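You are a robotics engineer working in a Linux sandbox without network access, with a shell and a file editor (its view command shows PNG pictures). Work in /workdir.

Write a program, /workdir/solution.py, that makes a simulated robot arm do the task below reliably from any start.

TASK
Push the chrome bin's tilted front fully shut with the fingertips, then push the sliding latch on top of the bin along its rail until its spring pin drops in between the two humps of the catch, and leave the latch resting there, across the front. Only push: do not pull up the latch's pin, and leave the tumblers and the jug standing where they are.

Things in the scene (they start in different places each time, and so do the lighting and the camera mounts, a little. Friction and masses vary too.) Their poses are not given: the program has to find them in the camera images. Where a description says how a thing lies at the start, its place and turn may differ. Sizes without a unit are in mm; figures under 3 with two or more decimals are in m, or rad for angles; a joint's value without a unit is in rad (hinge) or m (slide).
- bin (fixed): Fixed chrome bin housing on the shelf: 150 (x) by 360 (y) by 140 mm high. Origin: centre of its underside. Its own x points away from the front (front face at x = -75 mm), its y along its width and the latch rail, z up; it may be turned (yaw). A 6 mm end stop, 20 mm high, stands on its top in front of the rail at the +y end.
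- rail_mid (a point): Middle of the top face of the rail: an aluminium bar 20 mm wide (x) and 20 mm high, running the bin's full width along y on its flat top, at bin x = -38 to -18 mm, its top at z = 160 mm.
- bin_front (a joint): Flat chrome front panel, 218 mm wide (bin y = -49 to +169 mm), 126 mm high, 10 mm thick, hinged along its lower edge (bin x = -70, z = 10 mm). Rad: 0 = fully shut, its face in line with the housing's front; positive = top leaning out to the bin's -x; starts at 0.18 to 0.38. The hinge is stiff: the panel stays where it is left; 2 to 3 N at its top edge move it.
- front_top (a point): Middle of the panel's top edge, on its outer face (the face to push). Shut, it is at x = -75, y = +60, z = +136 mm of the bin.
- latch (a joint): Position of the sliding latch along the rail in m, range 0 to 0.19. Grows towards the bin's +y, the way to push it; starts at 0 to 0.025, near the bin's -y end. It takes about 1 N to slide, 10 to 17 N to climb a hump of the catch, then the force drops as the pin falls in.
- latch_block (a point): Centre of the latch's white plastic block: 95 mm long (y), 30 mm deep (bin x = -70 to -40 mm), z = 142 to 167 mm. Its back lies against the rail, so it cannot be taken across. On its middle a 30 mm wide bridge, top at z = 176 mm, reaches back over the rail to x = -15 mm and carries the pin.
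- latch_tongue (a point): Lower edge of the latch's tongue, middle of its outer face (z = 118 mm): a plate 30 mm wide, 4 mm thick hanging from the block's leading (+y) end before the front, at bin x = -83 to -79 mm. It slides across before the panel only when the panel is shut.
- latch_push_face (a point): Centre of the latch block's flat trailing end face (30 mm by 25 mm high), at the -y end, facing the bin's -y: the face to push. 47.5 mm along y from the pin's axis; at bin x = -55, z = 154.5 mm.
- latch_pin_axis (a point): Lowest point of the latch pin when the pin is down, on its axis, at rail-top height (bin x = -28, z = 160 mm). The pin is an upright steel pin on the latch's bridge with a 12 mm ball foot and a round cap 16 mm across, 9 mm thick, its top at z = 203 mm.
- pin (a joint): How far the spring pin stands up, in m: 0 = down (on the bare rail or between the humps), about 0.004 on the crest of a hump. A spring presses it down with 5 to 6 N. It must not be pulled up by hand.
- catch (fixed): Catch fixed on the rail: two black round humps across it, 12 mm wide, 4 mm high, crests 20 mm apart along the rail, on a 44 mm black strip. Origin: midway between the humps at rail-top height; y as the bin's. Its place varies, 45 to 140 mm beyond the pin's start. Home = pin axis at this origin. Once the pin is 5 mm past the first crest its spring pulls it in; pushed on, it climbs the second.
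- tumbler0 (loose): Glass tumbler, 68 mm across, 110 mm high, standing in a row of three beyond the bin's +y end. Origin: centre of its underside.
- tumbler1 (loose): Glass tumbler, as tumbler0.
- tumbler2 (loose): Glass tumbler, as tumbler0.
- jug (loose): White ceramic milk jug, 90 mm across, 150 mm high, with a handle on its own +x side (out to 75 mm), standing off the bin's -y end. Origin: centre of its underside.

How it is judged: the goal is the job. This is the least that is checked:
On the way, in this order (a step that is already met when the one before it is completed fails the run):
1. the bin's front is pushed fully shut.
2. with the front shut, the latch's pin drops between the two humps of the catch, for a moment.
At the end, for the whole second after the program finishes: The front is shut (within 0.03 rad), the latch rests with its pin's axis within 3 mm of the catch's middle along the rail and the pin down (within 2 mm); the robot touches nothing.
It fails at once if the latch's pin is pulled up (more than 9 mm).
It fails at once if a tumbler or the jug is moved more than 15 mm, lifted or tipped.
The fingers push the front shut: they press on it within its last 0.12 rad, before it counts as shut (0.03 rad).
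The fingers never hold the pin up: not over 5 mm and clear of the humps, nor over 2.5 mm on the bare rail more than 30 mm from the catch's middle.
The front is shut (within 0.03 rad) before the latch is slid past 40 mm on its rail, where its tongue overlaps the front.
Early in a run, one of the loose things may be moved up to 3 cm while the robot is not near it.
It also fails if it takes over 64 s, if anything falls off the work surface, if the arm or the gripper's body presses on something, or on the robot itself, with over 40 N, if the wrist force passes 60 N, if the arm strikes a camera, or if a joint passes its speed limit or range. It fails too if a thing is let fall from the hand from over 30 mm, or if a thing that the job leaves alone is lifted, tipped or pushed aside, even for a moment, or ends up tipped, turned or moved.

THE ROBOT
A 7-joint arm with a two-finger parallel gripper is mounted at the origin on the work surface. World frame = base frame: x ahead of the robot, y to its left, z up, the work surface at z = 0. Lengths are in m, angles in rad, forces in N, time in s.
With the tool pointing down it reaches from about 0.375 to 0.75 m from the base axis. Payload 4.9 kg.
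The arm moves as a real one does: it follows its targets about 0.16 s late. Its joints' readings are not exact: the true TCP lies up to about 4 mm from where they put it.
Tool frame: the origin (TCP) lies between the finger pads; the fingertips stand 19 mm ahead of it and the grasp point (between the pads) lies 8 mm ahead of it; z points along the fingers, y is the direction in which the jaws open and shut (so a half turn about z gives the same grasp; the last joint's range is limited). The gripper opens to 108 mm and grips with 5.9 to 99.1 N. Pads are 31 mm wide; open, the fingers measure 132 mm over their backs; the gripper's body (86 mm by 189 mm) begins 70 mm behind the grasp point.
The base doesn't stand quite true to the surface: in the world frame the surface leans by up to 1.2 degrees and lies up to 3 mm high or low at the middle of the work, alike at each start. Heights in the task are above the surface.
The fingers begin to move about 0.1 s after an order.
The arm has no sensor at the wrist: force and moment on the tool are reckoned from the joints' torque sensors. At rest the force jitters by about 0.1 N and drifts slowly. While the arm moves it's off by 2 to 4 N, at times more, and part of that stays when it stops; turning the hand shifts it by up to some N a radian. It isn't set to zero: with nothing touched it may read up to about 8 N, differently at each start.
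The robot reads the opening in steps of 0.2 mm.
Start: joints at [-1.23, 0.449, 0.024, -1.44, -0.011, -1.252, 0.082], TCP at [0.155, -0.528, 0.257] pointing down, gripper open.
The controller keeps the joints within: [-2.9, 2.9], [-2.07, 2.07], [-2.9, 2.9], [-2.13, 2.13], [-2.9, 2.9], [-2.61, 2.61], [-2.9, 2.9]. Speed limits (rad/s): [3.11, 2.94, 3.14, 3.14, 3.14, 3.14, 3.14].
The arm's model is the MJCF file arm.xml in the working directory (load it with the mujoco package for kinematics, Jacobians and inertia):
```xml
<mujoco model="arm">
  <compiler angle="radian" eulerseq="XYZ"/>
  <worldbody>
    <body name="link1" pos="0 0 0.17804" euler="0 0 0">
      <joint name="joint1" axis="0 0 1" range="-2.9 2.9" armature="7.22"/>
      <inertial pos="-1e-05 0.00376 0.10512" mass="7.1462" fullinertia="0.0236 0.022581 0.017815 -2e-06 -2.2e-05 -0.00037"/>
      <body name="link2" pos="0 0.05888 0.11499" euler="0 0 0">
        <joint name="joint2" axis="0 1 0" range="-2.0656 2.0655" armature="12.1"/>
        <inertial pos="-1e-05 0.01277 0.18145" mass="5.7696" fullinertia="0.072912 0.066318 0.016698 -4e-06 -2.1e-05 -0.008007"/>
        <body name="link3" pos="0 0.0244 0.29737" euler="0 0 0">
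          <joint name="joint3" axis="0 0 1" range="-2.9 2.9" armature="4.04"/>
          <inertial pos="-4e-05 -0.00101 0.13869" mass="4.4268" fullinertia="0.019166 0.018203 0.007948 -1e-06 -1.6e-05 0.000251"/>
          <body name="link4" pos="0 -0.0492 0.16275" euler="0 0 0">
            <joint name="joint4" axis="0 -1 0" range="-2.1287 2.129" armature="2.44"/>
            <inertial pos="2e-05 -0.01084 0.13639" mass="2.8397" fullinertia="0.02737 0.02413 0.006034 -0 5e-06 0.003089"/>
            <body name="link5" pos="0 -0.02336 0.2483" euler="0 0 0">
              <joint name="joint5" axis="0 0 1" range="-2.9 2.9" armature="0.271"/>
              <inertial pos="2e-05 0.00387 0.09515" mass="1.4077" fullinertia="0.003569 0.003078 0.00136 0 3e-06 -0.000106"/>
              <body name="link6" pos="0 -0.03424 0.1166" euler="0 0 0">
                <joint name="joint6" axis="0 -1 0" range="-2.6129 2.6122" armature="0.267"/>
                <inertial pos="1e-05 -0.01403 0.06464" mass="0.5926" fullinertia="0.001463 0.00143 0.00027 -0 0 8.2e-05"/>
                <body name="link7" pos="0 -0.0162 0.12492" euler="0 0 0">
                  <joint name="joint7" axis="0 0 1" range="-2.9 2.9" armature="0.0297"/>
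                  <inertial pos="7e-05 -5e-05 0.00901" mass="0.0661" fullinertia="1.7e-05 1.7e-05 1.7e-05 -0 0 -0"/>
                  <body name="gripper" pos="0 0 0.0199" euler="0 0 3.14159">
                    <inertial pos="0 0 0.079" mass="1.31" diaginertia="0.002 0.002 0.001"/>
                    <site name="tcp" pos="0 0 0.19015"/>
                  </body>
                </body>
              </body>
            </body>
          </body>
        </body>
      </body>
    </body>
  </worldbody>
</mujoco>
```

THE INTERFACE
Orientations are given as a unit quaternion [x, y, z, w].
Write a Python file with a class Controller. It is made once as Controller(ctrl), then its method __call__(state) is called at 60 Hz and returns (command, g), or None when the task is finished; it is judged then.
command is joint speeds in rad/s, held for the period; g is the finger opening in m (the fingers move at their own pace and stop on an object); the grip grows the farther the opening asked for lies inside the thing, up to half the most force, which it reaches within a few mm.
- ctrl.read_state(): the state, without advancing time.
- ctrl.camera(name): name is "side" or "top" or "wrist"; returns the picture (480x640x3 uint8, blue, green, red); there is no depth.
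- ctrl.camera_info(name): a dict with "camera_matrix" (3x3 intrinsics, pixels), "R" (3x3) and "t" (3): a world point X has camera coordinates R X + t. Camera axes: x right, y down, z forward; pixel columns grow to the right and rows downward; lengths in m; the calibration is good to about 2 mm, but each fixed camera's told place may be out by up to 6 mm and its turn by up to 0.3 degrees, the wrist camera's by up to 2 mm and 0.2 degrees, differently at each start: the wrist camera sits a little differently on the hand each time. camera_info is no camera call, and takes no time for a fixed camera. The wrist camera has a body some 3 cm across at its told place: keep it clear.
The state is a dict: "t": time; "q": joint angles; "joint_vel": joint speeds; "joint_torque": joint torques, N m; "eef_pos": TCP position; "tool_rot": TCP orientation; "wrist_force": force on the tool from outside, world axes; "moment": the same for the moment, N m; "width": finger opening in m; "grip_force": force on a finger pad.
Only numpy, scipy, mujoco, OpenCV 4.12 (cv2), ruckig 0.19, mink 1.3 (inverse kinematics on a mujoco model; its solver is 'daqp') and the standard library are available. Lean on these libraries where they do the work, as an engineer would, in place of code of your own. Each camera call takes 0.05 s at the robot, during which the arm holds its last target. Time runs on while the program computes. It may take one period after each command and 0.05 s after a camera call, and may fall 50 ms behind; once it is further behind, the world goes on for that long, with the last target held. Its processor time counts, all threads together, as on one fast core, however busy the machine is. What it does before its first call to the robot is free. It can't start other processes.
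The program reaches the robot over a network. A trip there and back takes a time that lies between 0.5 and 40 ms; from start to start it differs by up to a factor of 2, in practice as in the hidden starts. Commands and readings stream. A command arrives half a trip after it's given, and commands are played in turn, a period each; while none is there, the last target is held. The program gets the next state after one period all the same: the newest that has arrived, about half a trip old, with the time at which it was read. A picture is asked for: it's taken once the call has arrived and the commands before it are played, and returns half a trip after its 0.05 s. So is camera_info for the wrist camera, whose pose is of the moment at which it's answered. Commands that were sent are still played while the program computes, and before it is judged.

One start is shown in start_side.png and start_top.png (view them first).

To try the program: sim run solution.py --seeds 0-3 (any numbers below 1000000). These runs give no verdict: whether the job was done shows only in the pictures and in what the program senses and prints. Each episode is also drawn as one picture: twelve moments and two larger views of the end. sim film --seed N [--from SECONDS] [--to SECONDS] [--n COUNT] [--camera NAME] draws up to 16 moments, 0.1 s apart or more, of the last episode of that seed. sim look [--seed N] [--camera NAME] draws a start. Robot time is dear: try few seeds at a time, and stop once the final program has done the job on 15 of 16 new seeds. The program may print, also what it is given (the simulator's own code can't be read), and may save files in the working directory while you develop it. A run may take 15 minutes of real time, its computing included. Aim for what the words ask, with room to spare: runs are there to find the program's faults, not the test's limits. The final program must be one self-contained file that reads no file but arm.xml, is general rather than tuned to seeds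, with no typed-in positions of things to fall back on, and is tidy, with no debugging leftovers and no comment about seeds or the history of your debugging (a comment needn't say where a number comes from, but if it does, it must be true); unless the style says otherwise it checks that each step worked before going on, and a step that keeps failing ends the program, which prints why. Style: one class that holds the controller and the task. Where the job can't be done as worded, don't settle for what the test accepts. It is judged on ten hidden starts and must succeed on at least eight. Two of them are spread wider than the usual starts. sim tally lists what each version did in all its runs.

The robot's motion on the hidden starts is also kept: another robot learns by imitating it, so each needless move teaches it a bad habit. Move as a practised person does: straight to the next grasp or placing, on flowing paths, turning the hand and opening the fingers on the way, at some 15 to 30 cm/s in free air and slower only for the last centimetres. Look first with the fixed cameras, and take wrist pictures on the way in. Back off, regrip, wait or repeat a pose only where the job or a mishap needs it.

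View /workdir/start_side.png

View /workdir/start_top.png

```bash
cd /workdir; ls -la; sim --help; sim run --help; sim look --help; sim film --help; nproc; python -V
```

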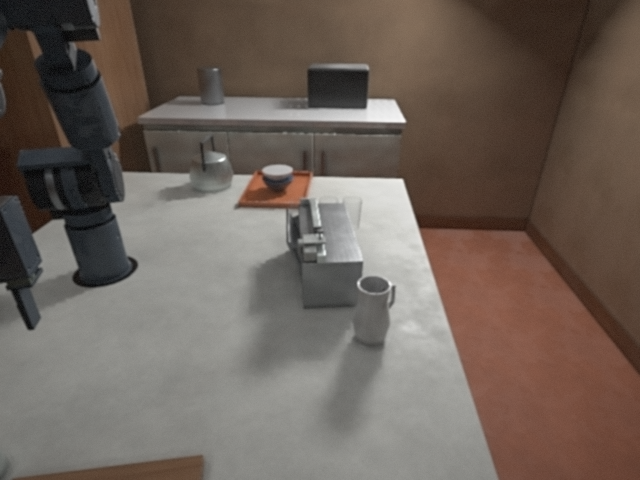

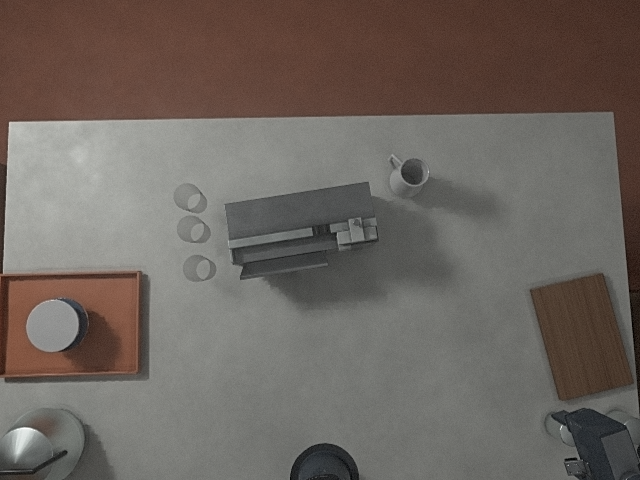

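```text
total 764
drwxr-xr-x  3 agent agent   4096 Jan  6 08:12 .
drwxr-xr-x 23 root  root    4096 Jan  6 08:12 ..
-rw-r--r--  1 agent agent   2417 Jan  1  1970 arm.xml
drwxr-xr-x  2 agent agent   4096 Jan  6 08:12 pics
-rw-r--r--  1 agent agent 364488 Jan  1  1970 start_side.png
-rw-r--r--  1 agent agent 399064 Jan  1  1970 start_top.png
usage: sim [-h] {run,look,film,tally} ...

positional arguments:
  {run,look,film,tally}

options:
  -h, --help            show this help message and exit
usage: sim run [-h] [--seeds SEEDS] [--film] program

positional arguments:
  program

options:
  -h, --help     show this help message and exit
  --seeds SEEDS
  --film
usage: sim look [-h] [--seed SEED] [--camera CAMERA]

options:
  -h, --help       show this help message and exit
  --seed SEED
  --camera CAMERA
usage: sim film [-h] [--seed SEED] [--from START] [--to STOP] [--n N]
                [--camera CAMERA]

options:
  -h, --help       show this help message and exit
  --seed SEED
  --from START
  --to STOP
  --n N
  --camera CAMERA
4
Python 3.13.15
```

```bash
cd /workdir; mkdir -p dev; cat > dev/cap.py <<'E'
import numpy as np, cv2, pickle, time, os
class Controller:
    def __init__(s, ctrl):
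        d={}
        for n in ("top","side","wrist"):
            d[n]=(ctrl.camera(n),ctrl.camera_info(n))
        d['state']=ctrl.read_state()
        k=len([f for f in os.listdir('/workdir/dev') if f.startswith('cap_')])
        pickle.dump(d,open(f'/workdir/dev/cap_{k}.pkl','wb'))
        if k==0:
            print(d['state']); 
            for n in ("top","side","wrist"): print(d[n][1])
    def __call__(s,st): return None
E
sim run dev/cap.py --seeds 0-1; ls . dev pics; sim look --seed 2 --camera top; sim tally
```

```text
seed 0: ran (1.49 s)
  peaks (forces smoothed over 0.04 s; joint_speed as a share of its limit): {'wrist_N': 0.03, 'joint_speed': 0.0}
  printed:
    {'t': 0.1917, 'q': array([-1.22978238,  0.44930914,  0.02434514, -1.44022588, -0.01105771,
           -1.25234325,  0.08159664]), 'joint_vel': array([-4.00790197e-04, -3.36837144e-04, -9.14230398e-05, -1.11872981e-04,
            5.46350865e-04, -7.96441520e-04,  5.81178934e-04]), 'joint_torque': array([ -0.65053941, -44.55749611,  -2.70539511,  17.57251587,
            -1.40042264,   0.26640627,   0.07282104]), 'eef_pos': array([ 0.15456497, -0.52779376,  0.25743928]), 'tool_rot': array([ 8.00304904e-01, -5.99593239e-01, -4.48184178e-05, -7.07798348e-05]), 'wrist_force': array([ 1.6151537 ,  1.21083071, -1.90891019]), 'moment': array([ 0.2042313 , -0.17370691,  0.05858142]), 'grip_force': 0.0, 'width': 0.107415}
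    {'camera_matrix': array([[470.32720922,   0.        , 323.39681064],
           [  0.        , 470.32720922, 238.26704001],
           [  0.        ,   0.        ,   1.        ]]), 'R': array([[-0.00736689, -0.99995803, -0.00544607],
           [-0.99507495,  0.00786908, -0.09881251],
           [ 0.09885122,  0.00469131, -0.99509117]]), 't': array([-0.00266033,  0.65638116,  1.19312328])}
    {'camera_matrix': array([[412.2144907 ,   0.        , 319.81689073],
           [  0.        , 412.2144907 , 243.60271687],
           [  0.        ,   0.        ,   1.        ]]), 'R': array([[ 0.99905093,  0.04273823, -0.0084068 ],
           [ 0.0128181 , -0.47293394, -0.88100464],
           [-0.04162844,  0.88006075, -0.47303292]]), 't': array([-0.6479994 ,  0.09181054,  1.22692135])}
    {'camera_matrix': array([[362.84498498,   0.        , 321.55640674],
           [  0.        , 362.84498498, 237.7969877 ],
           [  0.        ,   0.        ,   1.        ]]), 'R': array([[-9.59499252e-01, -2.81709594e-01, -9.43800414e-04],
           [-2.74680227e-01,  9.34802996e-01,  2.25153575e-01],
           [-6.25456547e-02,  2.16293930e-01, -9.74322830e-01]]), 't': array([-0.01426332,  0.50757706,  0.55714969])}
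seed 1: ran (1.49 s)
  peaks (forces smoothed over 0.04 s; joint_speed as a share of its limit): {'wrist_N': 0.03, 'joint_speed': 0.0}
2 run
.:
arm.xml
dev
pics
start_side.png
start_top.png

dev:
cap.py
cap_0.pkl
cap_1.pkl

pics:
picture: /workdir/pics/look_1.png
version 1, dev/cap.py: 2 runs, on seeds 0-1; peak wrist force 0 N, highest fall 0 mm, largest shift of a thing to be left alone 0 mm
The program as it stands hasn't run.
```

```bash
cd /workdir; for s in 3 4 5 6 7 8 9; do sim look --seed $s --camera top; done; cat > dev/v.py <<'E'
import pickle,cv2,numpy as np
from scipy.spatial.transform import Rotation as Ro
np.set_printoptions(precision=4,suppress=True)
for k in (0,1):
    d=pickle.load(open(f'dev/cap_{k}.pkl','rb'))
    for n in ('top','side','wrist'):
        i=d[n][1]; print(n,-i['R'].T@i['t'], i['camera_matrix'][0])
    s=d['state'];Rt=Ro.from_quat(s['tool_rot']).as_matrix();i=d['wrist'][1]
    print(Rt); print(Rt.T@(-i['R'].T@i['t']-s['eef_pos'])); print(Rt.T@i['R'].T)
    cv2.imwrite(f'dev/t{k}.png',cv2.resize(d['top'][0][130:330,180:460],None,fx=4,fy=4,interpolation=cv2.INTER_CUBIC))
    cv2.imwrite(f'dev/w{k}.png',d['wrist'][0])
E
python dev/v.py; python -c "
import cv2,numpy as np
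ims=[cv2.imread(f'pics/look_{i}.png') for i in range(1,9)]
print(ims[0].shape)
cv2.imwrite('dev/m.png',np.vstack([np.hstack(ims[i:i+3]) for i in (0,3)]+[np.hstack(ims[6:]+ims[:1])]))"
```

View /workdir/dev/m.png

View /workdir/dev/t0.png

View /workdir/dev/w0.png

```text
picture: /workdir/pics/look_2.png
picture: /workdir/pics/look_3.png
picture: /workdir/pics/look_4.png
picture: /workdir/pics/look_5.png
picture: /workdir/pics/look_6.png
picture: /workdir/pics/look_7.png
picture: /workdir/pics/look_8.png
top [ 0.5352 -0.0134  1.2521] [470.3272   0.     323.3968]
side [ 0.6973 -1.0087  0.6558] [412.2145   0.     319.8169]
wrist [ 0.1606 -0.599   0.4285] [362.845    0.     321.5564]
[[ 0.281  -0.9597  0.    ]
 [-0.9597 -0.281   0.0002]
 [-0.0002 -0.0001 -1.    ]]
[ 0.07    0.0142 -0.1711]
[[ 0.0008 -0.9744 -0.225 ]
 [ 1.      0.0009 -0.0007]
 [ 0.0009 -0.225   0.9744]]
top [ 0.5181 -0.003   1.2736] [470.3272   0.     323.3968]
side [ 0.6971 -0.9944  0.6703] [412.2145   0.     319.8169]
wrist [ 0.1606 -0.599   0.4285] [362.845    0.     321.5564]
[[ 0.2809 -0.9597  0.    ]
 [-0.9597 -0.2809  0.0002]
 [-0.0001 -0.0001 -1.    ]]
[ 0.07    0.0142 -0.1711]
[[ 0.0008 -0.9744 -0.225 ]
 [ 1.      0.001  -0.0007]
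 [ 0.0009 -0.225   0.9744]]
(480, 640, 3)
```

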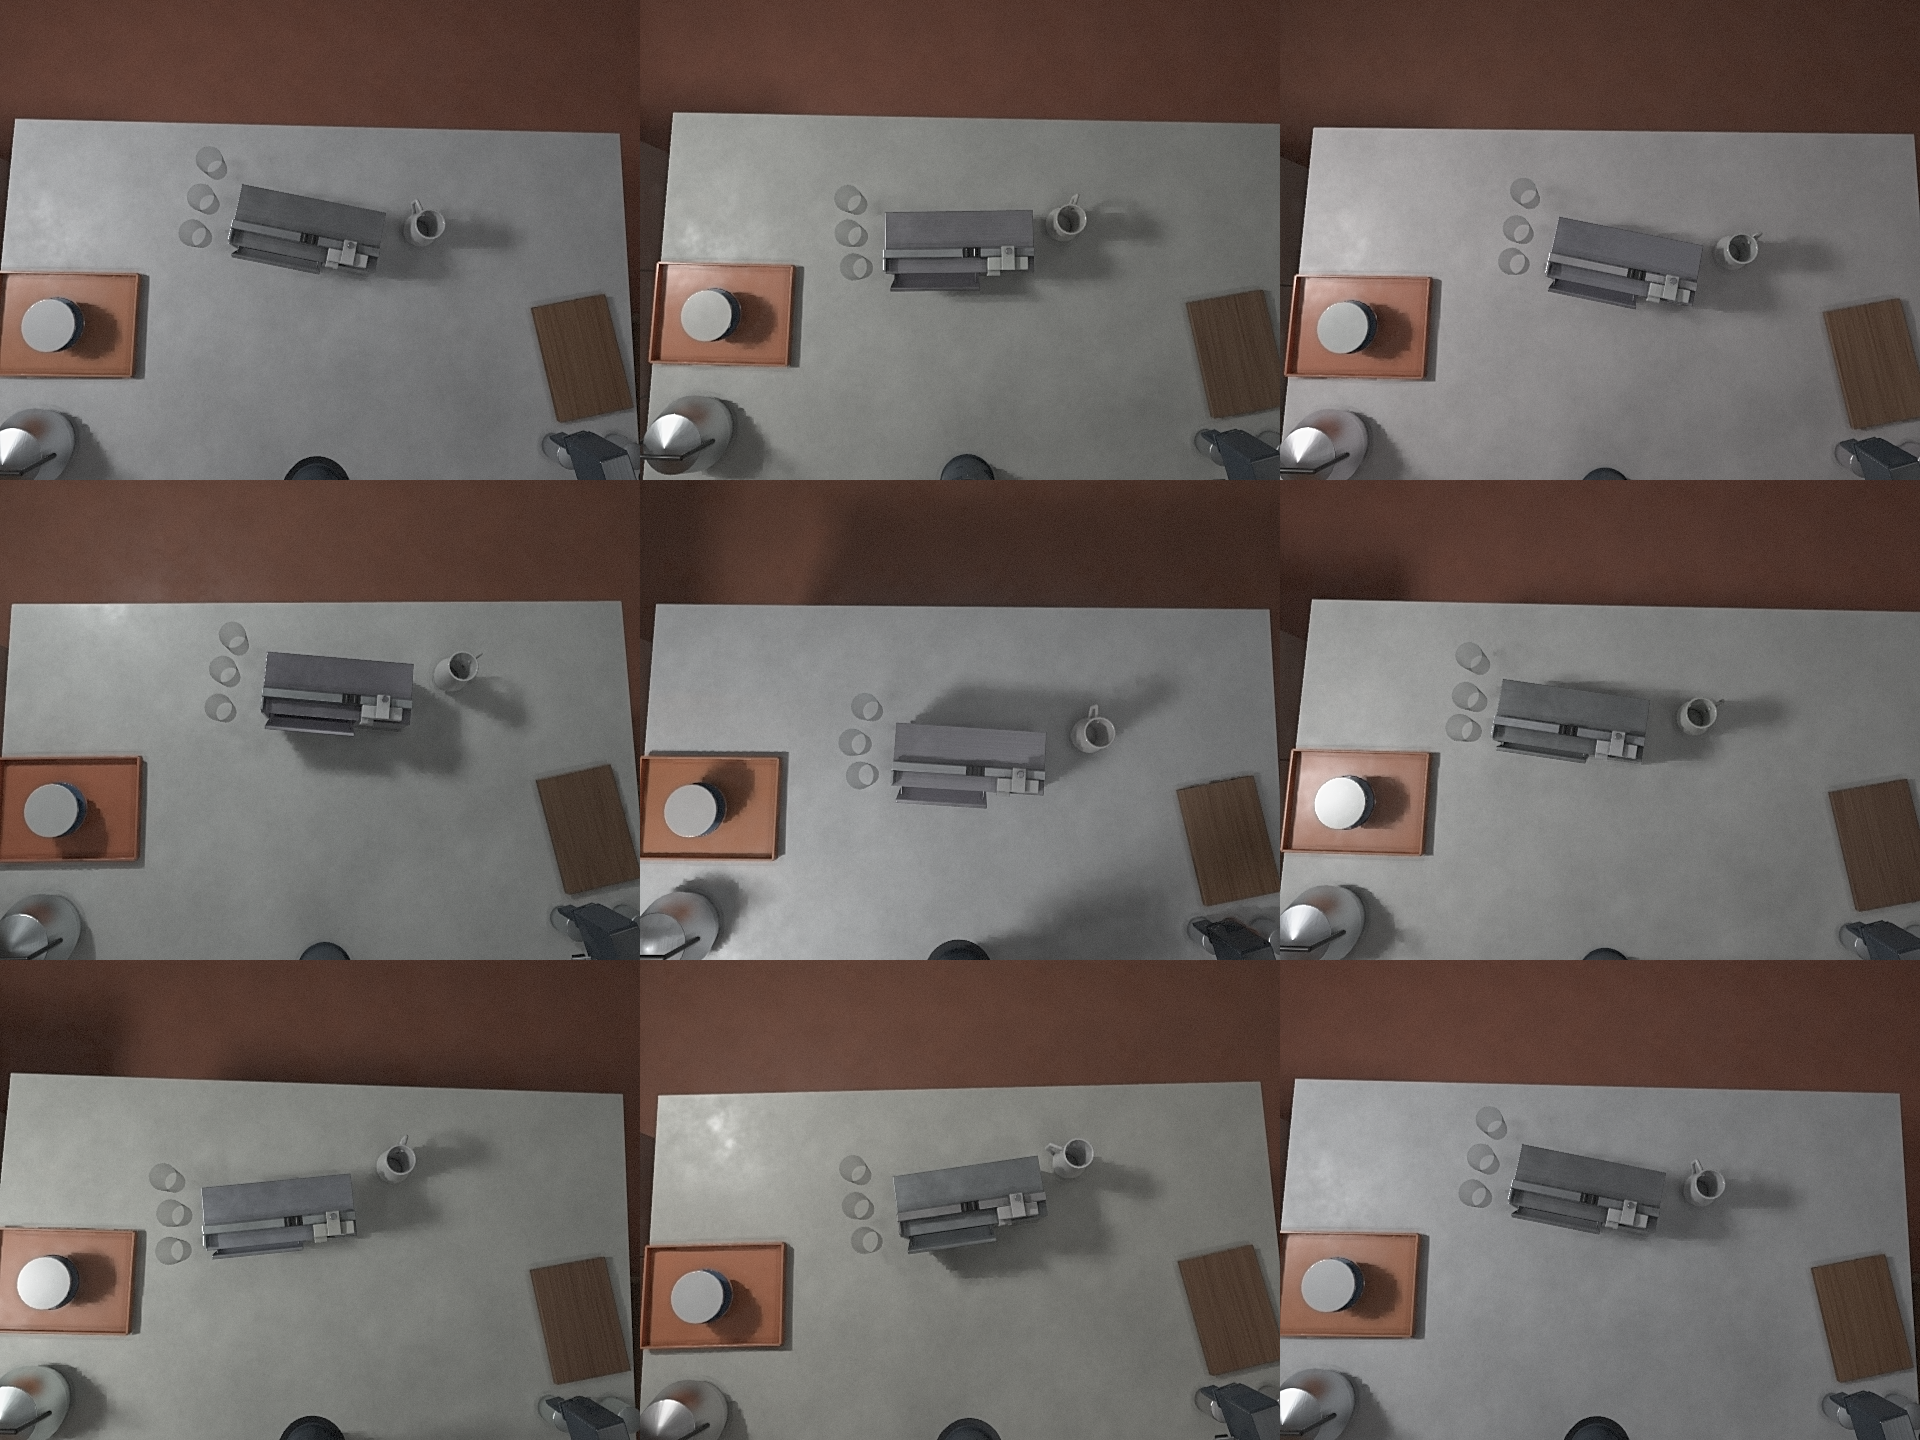

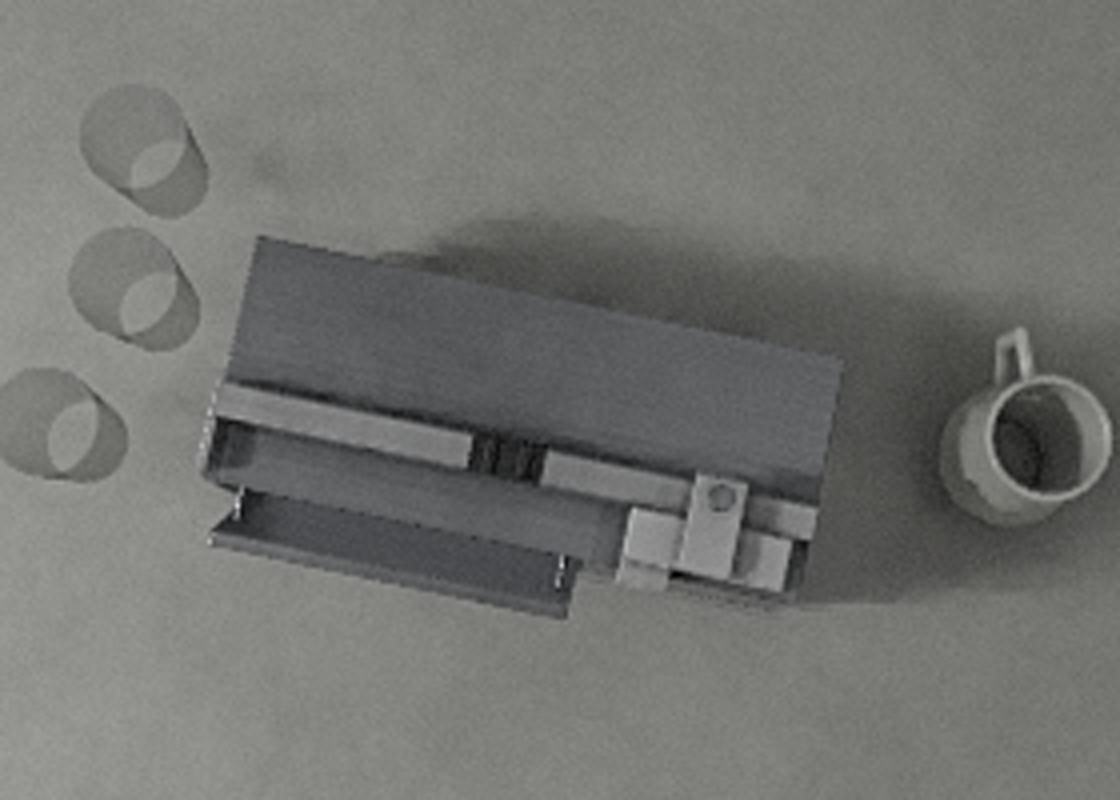

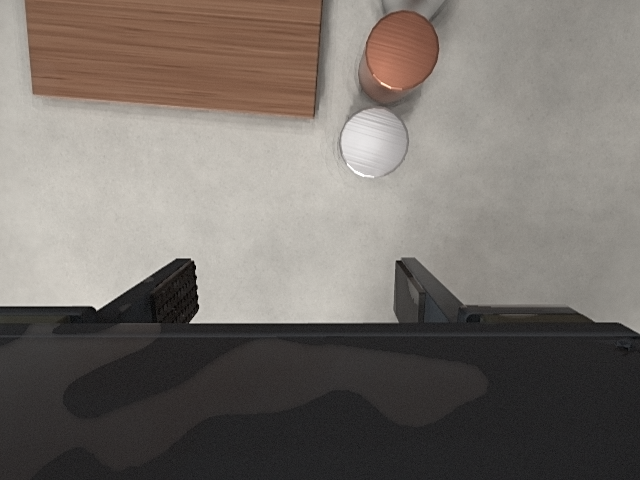

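```bash
cd /workdir; for s in 10 11 12 13 14 15 16 17 18 19 20 21 22 23 24 25; do sim look --seed $s --camera top >/dev/null; done
cat > dev/coarse.py <<'E'
import numpy as np, cv2, pickle, time
def coarse(img,info):
    cell=0.004; n=220; centre=np.array([0.58,0.0])
    g=cv2.GaussianBlur(np.log(cv2.cvtColor(img,cv2.COLOR_BGR2GRAY).astype(np.float32)+8),(0,0),0.8)
    P=info['camera_matrix']@np.c_[info['R'],info['t']]
    best=(-1e9,)
    for yaw in np.radians(np.arange(-40,41,2)):
        c,s=np.cos(yaw),np.sin(yaw); R=np.array([[c,-s],[s,c]])
        o=centre-R@[cell*n/2]*1 if False else centre-R@np.full(2,cell*n/2)
        def plan(z):
            M=np.zeros((4,3)); M[:2,:2]=R*cell; M[:2,2]=o; M[2,2]=z; M[3,2]=1
            return cv2.warpPerspective(g,P@M,(n,n),flags=cv2.INTER_LINEAR|cv2.WARP_INVERSE_MAP,borderMode=cv2.BORDER_REPLICATE)
        v=plan(0.15)
        gx=np.clip(cv2.Sobel(v,cv2.CV_32F,1,0,ksize=1)/0.2,-1,1); gy=np.clip(cv2.Sobel(v,cv2.CV_32F,0,1,ksize=1)/0.2,-1,1)
        L=cv2.blur(gx,(1,89)); S=cv2.blur(gy,(35,1))
        sh=lambda a,dx,dy: np.roll(a,(-round(dy/cell),-round(dx/cell)),(0,1))
        sc=sh(L,-.038,0)-sh(L,-.018,0)+sh(L,.075,0)+0.5*(sh(S,0,.18)-sh(S,0,-.18))
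        _,m,_,ij=cv2.minMaxLoc(sc)
        if m>best[0]: best=(m,o+R@np.array(ij)*cell,yaw)
    return best
if __name__=='__main__':
    d=pickle.load(open('dev/cap_0.pkl','rb')); info=d['top'][1]
    P=info['camera_matrix']@np.c_[info['R'],info['t']]
    out=[]
    for i in range(1,25):
        im=cv2.imread(f'pics/look_{i}.png'); t=time.process_time(); m,p,yaw=coarse(im,info); print(i,round(m,2),p.round(3),round(np.degrees(yaw)),round(time.process_time()-t,3))
        c,s=np.cos(yaw),np.sin(yaw)
        for x,y in((-.075,-.18),(.075,-.18),(.075,.18),(-.075,.18)):
            u=P@[p[0]+c*x-s*y,p[1]+s*x+c*y,.14,1]; cv2.circle(im,(int(u[0]/u[2]),int(u[1]/u[2])),2,(0,0,255),-1)
        out.append(im[130:340,160:500])
    cv2.imwrite('dev/m.png',np.vstack([np.hstack(out[i:i+4]) for i in range(0,24,4)]))
E
python dev/coarse.py
```

View /workdir/dev/m.png

```text
1 1.93 [0.671 0.026] -12 0.072
2 1.75 [ 0.608 -0.004] 0 0.024
3 1.75 [ 0.564 -0.058] -12 0.025
4 2.13 [ 0.72  -0.043] -6 0.024
5 1.47 [ 0.519 -0.022] -2 0.024
6 1.69 [0.614 0.072] -8 0.024
7 1.83 [0.613 0.095] 4 0.024
8 1.98 [ 0.625 -0.034] 8 0.024
9 1.63 [0.532 0.029] -10 0.024
10 1.71 [ 0.621 -0.089] -10 0.024
11 1.68 [0.556 0.028] -8 0.024
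12 1.61 [0.62 0.17] -4 0.024
13 2.28 [ 0.559 -0.112] 8 0.024
14 1.8 [ 0.635 -0.049] -12 0.024
15 1.95 [0.632 0.004] -4 0.024
16 1.76 [0.634 0.024] -4 0.023
17 1.96 [0.605 0.048] -10 0.024
18 1.42 [0.64 0.18] -10 0.023
19 1.68 [ 0.659 -0.085] 2 0.024
20 1.6 [ 0.565 -0.022] -8 0.024
21 1.66 [ 0.663 -0.034] 4 0.024
22 1.48 [0.634 0.096] -10 0.024
23 1.67 [ 0.571 -0.036] -2 0.024
24 1.9 [ 0.638 -0.032] -4 0.024
```

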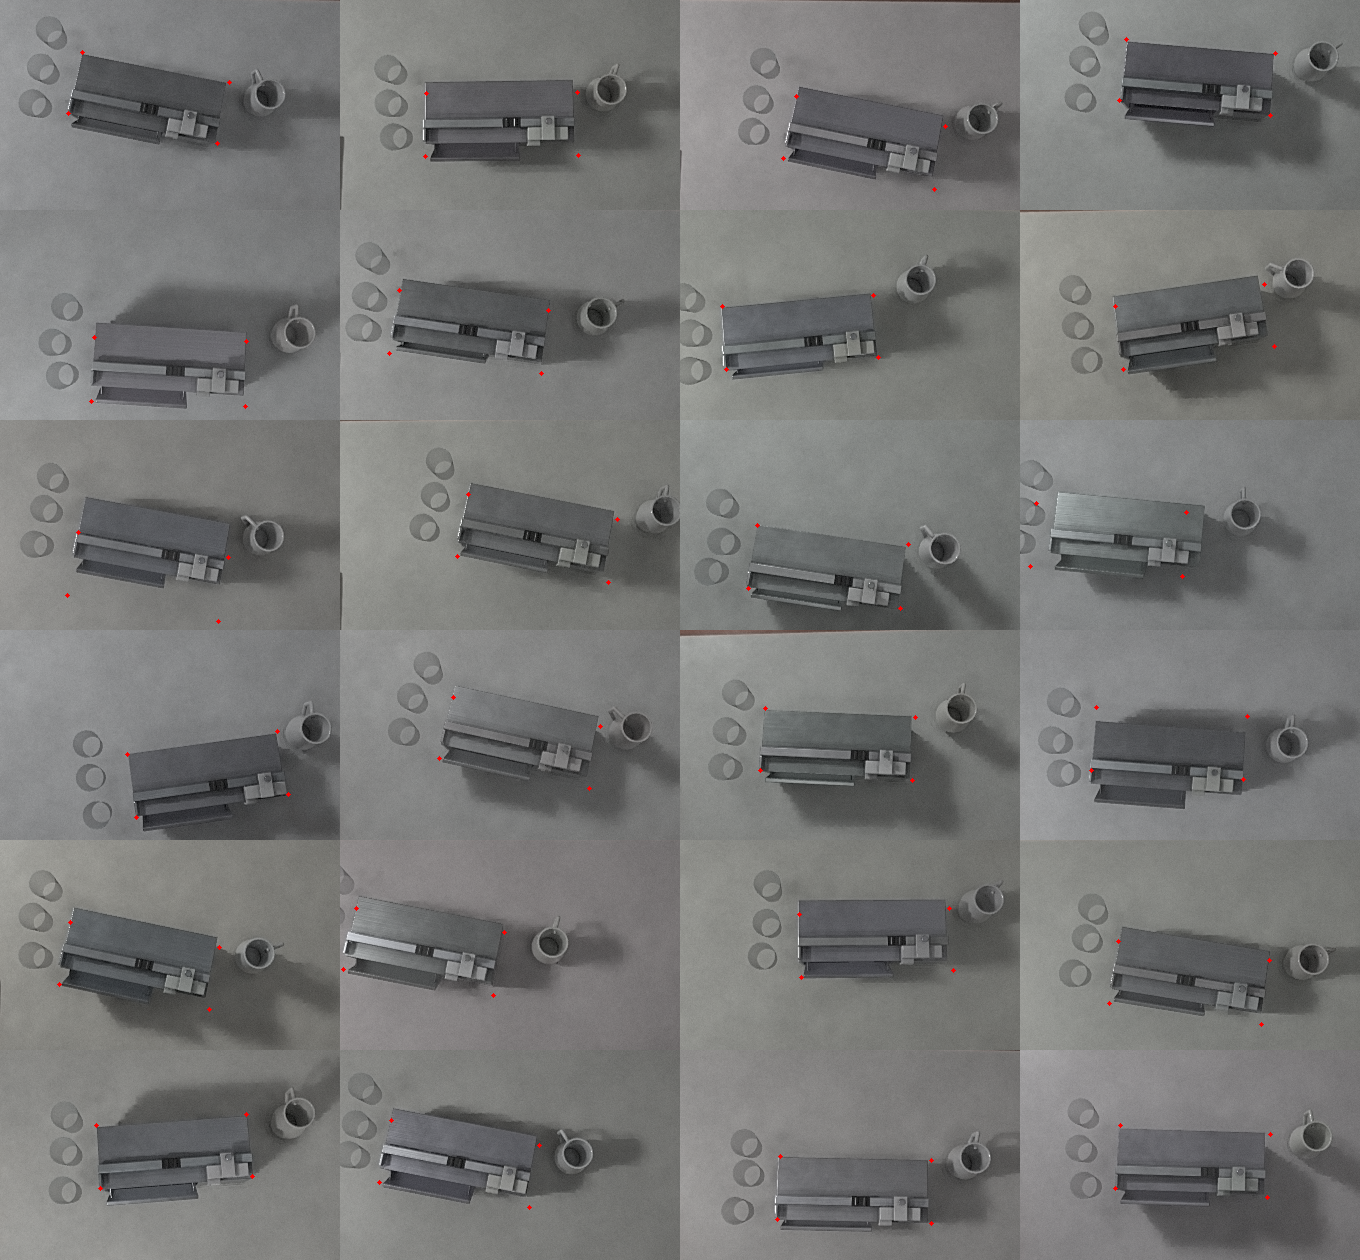

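```bash
cd /workdir; cat > dev/coarse.py <<'E'
import numpy as np, cv2, pickle, time
def coarse(img,info):
    cell=0.003; n=300; centre=np.array([0.58,0.0])
    g=cv2.GaussianBlur(np.log(cv2.cvtColor(img,cv2.COLOR_BGR2GRAY).astype(np.float32)+8),(0,0),0.7)
    P=info['camera_matrix']@np.c_[info['R'],info['t']]
    best=(-1e9,); allb=[]
    k=lambda d:int(round(d/cell))
    sh=lambda a,dx,dy: np.roll(a,(-k(dy),-k(dx)),(0,1))
    box=lambda a,dx,dy: cv2.blur(a,(k(dx)|1,k(dy)|1))
    sat=lambda a,s: np.clip(a/s,-1,1)
    for yaw in np.radians(np.arange(-40,41,2)):
        c,s=np.cos(yaw),np.sin(yaw); R=np.array([[c,-s],[s,c]])
        o=centre-R@np.full(2,cell*n/2)
        M=np.zeros((4,3)); M[:2,:2]=R*cell; M[:2,2]=o; M[2,2]=0.16; M[3,2]=1
        v=cv2.warpPerspective(g,P@M,(n,n),flags=cv2.INTER_LINEAR|cv2.WARP_INVERSE_MAP,borderMode=cv2.BORDER_REPLICATE)
        gx=cv2.Sobel(v,cv2.CV_32F,1,0,ksize=1); gy=cv2.Sobel(v,cv2.CV_32F,0,1,ksize=1)
        lx=sat(box(gx,0,.015),.15); ly=sat(box(gy,.015,0),.15)
        rail=sh(box(np.minimum(sh(lx,-.009,0),-sh(lx,.009,0)),0,.26),0,.05)
        m=box(v,.014,.036); e=box(v,.014,.008)
        catch=sat(np.minimum(sh(e,0,.03),sh(e,0,-.03))-m,.7)
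        by=box(ly,.024,0)
        latch=(sh(by,-.027,-.0475)-sh(by,-.027,.0475)+ sh(by,0.0,-.015)-sh(by,0.0,.015)-sh(box(lx,0,.026),.013,0))/5
        ends=box(np.abs(ly),.11,0); ends=(sh(ends,.028,.178)+sh(ends,.028,-.178))/2
        span=lambda a,lo,hi: sh(cv2.dilate(a,np.ones((k(hi-lo)|1,1),np.uint8)),0,(lo+hi)/2)
        parts=[rail,span(catch,-.095,.045),span(latch,-.138,-.10),ends]
        sc=sum(parts)
        _,mx,_,ij=cv2.minMaxLoc(sc)
        if mx>best[0]:
            col=lambda a,lo,hi: (k(lo)+np.argmax(a[ij[1]+k(lo):ij[1]+k(hi)+1,ij[0]]))*cell
            s2=sc.copy(); s2[max(ij[1]-8,0):ij[1]+9,max(ij[0]-4,0):ij[0]+5]=0
            best=(mx,o+R@(np.array(ij)*cell+[.028,0]),yaw,col(latch,-.138,-.10),col(catch,-.095,.045),[round(float(p[ij[1],ij[0]]),2) for p in parts],s2.max())
    return best
if __name__=='__main__':
    d=pickle.load(open('dev/cap_0.pkl','rb')); info=d['top'][1]
    P=info['camera_matrix']@np.c_[info['R'],info['t']]
    out=[]
    for i in range(1,25):
        im=cv2.imread(f'pics/look_{i}.png'); t=time.process_time(); m,p,yaw,l,ca,pa,s2=coarse(im,info); print(i,round(m,2),round(s2,2),p.round(3),round(np.degrees(yaw)),round(l,3),round(ca,3),pa,round(time.process_time()-t,3))
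        c,s=np.cos(yaw),np.sin(yaw)
        for x,y,z in((-.075,-.18,.14),(.075,-.18,.14),(.075,.18,.14),(-.075,.18,.14),(-.028,l,.18),(-.028,ca,.16)):
            u=P@[p[0]+c*x-s*y,p[1]+s*x+c*y,z,1]; cv2.circle(im,(int(u[0]/u[2]),int(u[1]/u[2])),2,(0,0,255),-1)
        out.append(im[130:340,160:500])
    cv2.imwrite('dev/m.png',np.vstack([np.hstack(out[i:i+4]) for i in range(0,24,4)]))
E
python dev/coarse.py
```

View /workdir/dev/m.png

```text
1 3.08 2.74 [0.674 0.026] -10 -0.102 -0.006 [0.54, 1.0, 1.0, 0.54] 0.187
2 3.09 2.09 [0.641 0.008] 2 -0.117 -0.036 [0.49, 1.0, 0.98, 0.62] 0.085
3 3.18 2.67 [ 0.595 -0.065] -12 -0.108 -0.03 [0.63, 1.0, 1.0, 0.55] 0.083
4 3.3 2.68 [ 0.722 -0.043] -4 -0.108 -0.036 [0.57, 1.0, 0.98, 0.75] 0.082
Traceback (most recent call last):
  File "/workdir/dev/coarse.py", line 38, in <module>
    im=cv2.imread(f'pics/look_{i}.png'); t=time.process_time(); m,p,yaw,l,ca,pa,s2=coarse(im,info); print(i,round(m,2),round(s2,2),p.round(3),round(np.degrees(yaw)),round(l,3),round(ca,3),pa,round(time.process_time()-t,3))
                                                                                   ~~~~~~^^^^^^^^^
  File "/workdir/dev/coarse.py", line 31, in coarse
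    best=(mx,o+R@(np.array(ij)*cell+[.028,0]),yaw,col(latch,-.138,-.10),col(catch,-.095,.045),[round(float(p[ij[1],ij[0]]),2) for p in parts],s2.max())
                                                                        ~~~^^^^^^^^^^^^^^^^^^
  File "/workdir/dev/coarse.py", line 29, in <lambda>
    col=lambda a,lo,hi: (k(lo)+np.argmax(a[ij[1]+k(lo):ij[1]+k(hi)+1,ij[0]]))*cell
                               ~~~~~~~~~^^^^^^^^^^^^^^^^^^^^^^^^^^^^^^^^^^^^
ValueError: attempt to get argmax of an empty sequence
```

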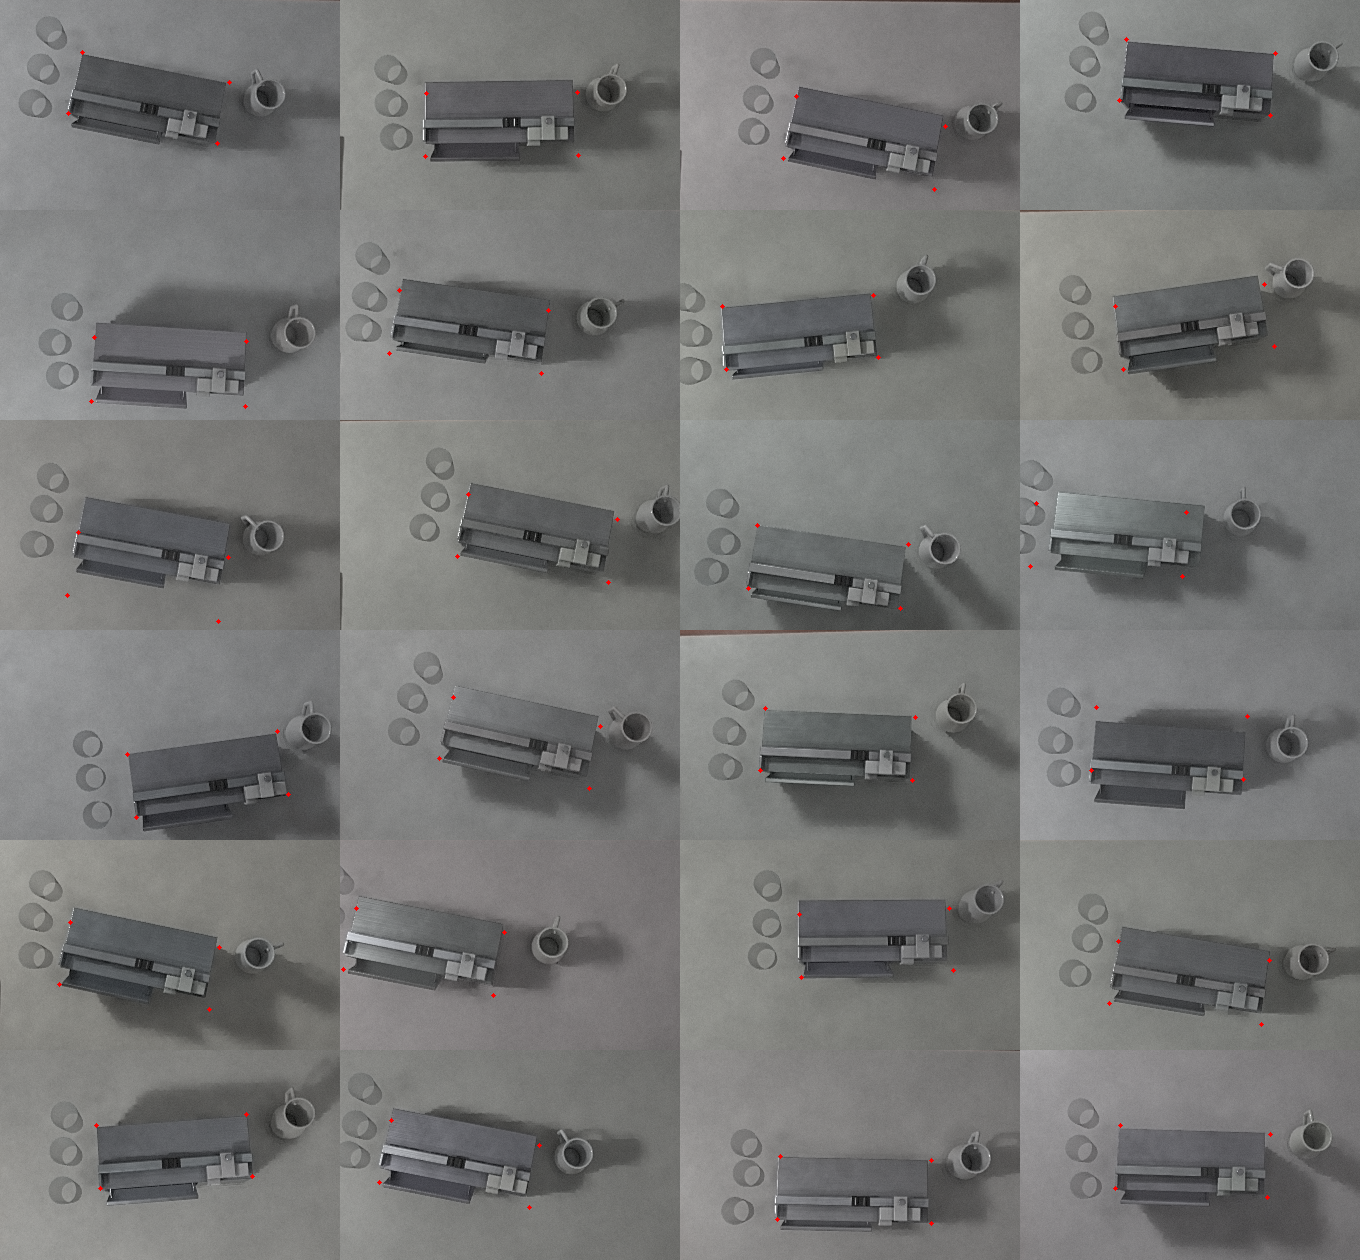

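```bash
cd /workdir; sed -i 's/np.argmax(a\[ij\[1\]+k(lo):ij\[1\]+k(hi)+1,ij\[0\]\])/np.argmax(a[(ij[1]+np.arange(k(lo),k(hi)+1))%n,ij[0]])/; s/-.138,-.10/-.132,-.092/g; s/-.095,.045/-.09,.05/g' dev/coarse.py; python dev/coarse.py
```

View /workdir/dev/m.png

```text
1 3.08 2.66 [0.674 0.026] -10 -0.102 -0.006 [0.54, 1.0, 1.0, 0.54] 0.205
2 3.09 2.29 [0.641 0.008] 2 -0.117 -0.036 [0.49, 1.0, 0.98, 0.62] 0.081
3 3.18 2.63 [ 0.595 -0.065] -12 -0.108 -0.03 [0.63, 1.0, 1.0, 0.55] 0.082
4 3.3 2.51 [ 0.722 -0.043] -4 -0.108 -0.036 [0.57, 1.0, 0.98, 0.75] 0.08
5 3.41 2.57 [ 0.553 -0.019] -4 -0.117 -0.018 [0.68, 1.0, 1.0, 0.73] 0.079
6 3.45 2.22 [0.645 0.067] -8 -0.114 0.0 [0.7, 1.0, 1.0, 0.75] 0.082
7 3.22 2.84 [0.616 0.094] 6 -0.12 -0.033 [0.66, 1.0, 1.0, 0.57] 0.081
8 2.96 2.64 [ 0.655 -0.029] 8 -0.099 0.006 [0.47, 1.0, 0.95, 0.54] 0.079
9 3.24 2.78 [0.617 0.015] -10 -0.114 -0.048 [0.7, 1.0, 1.0, 0.54] 0.081
10 2.98 2.37 [ 0.65  -0.092] -12 -0.105 0.009 [0.52, 1.0, 0.92, 0.54] 0.081
11 3.18 2.79 [0.558 0.03 ] -8 -0.102 -0.048 [0.6, 1.0, 0.99, 0.59] 0.079
12 3.0 2.52 [0.647 0.125] -4 -0.102 0.009 [0.41, 1.0, 0.98, 0.61] 0.079
13 3.25 2.66 [ 0.56  -0.109] 8 -0.129 -0.024 [0.66, 1.0, 0.94, 0.65] 0.081
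14 2.8 1.85 [ 0.667 -0.043] -12 -0.111 -0.051 [0.53, 0.83, 0.94, 0.5] 0.079
15 3.16 2.16 [0.635 0.004] -2 -0.111 -0.054 [0.57, 1.0, 1.0, 0.58] 0.081
16 3.6 2.73 [0.601 0.029] -4 -0.108 -0.033 [0.77, 1.0, 1.0, 0.83] 0.08
17 3.29 2.4 [0.636 0.043] -12 -0.114 -0.015 [0.74, 1.0, 1.0, 0.54] 0.08
18 3.34 1.95 [0.671 0.182] -10 -0.114 -0.015 [0.66, 1.0, 1.0, 0.68] 0.08
19 3.06 2.26 [ 0.689 -0.081] 0 -0.108 -0.054 [0.6, 1.0, 0.87, 0.59] 0.081
20 3.37 2.82 [ 0.598 -0.025] -10 -0.12 0.006 [0.64, 0.97, 0.99, 0.77] 0.08
21 3.4 2.67 [ 0.661 -0.03 ] 4 -0.123 0.003 [0.61, 1.0, 0.95, 0.83] 0.079
22 3.14 2.67 [0.666 0.101] -10 -0.129 -0.009 [0.62, 1.0, 0.89, 0.62] 0.078
23 3.22 2.45 [ 0.574 -0.024] -2 -0.117 -0.027 [0.6, 1.0, 1.0, 0.62] 0.078
24 3.15 2.73 [ 0.643 -0.032] -2 -0.102 -0.036 [0.62, 1.0, 0.99, 0.54] 0.079
```

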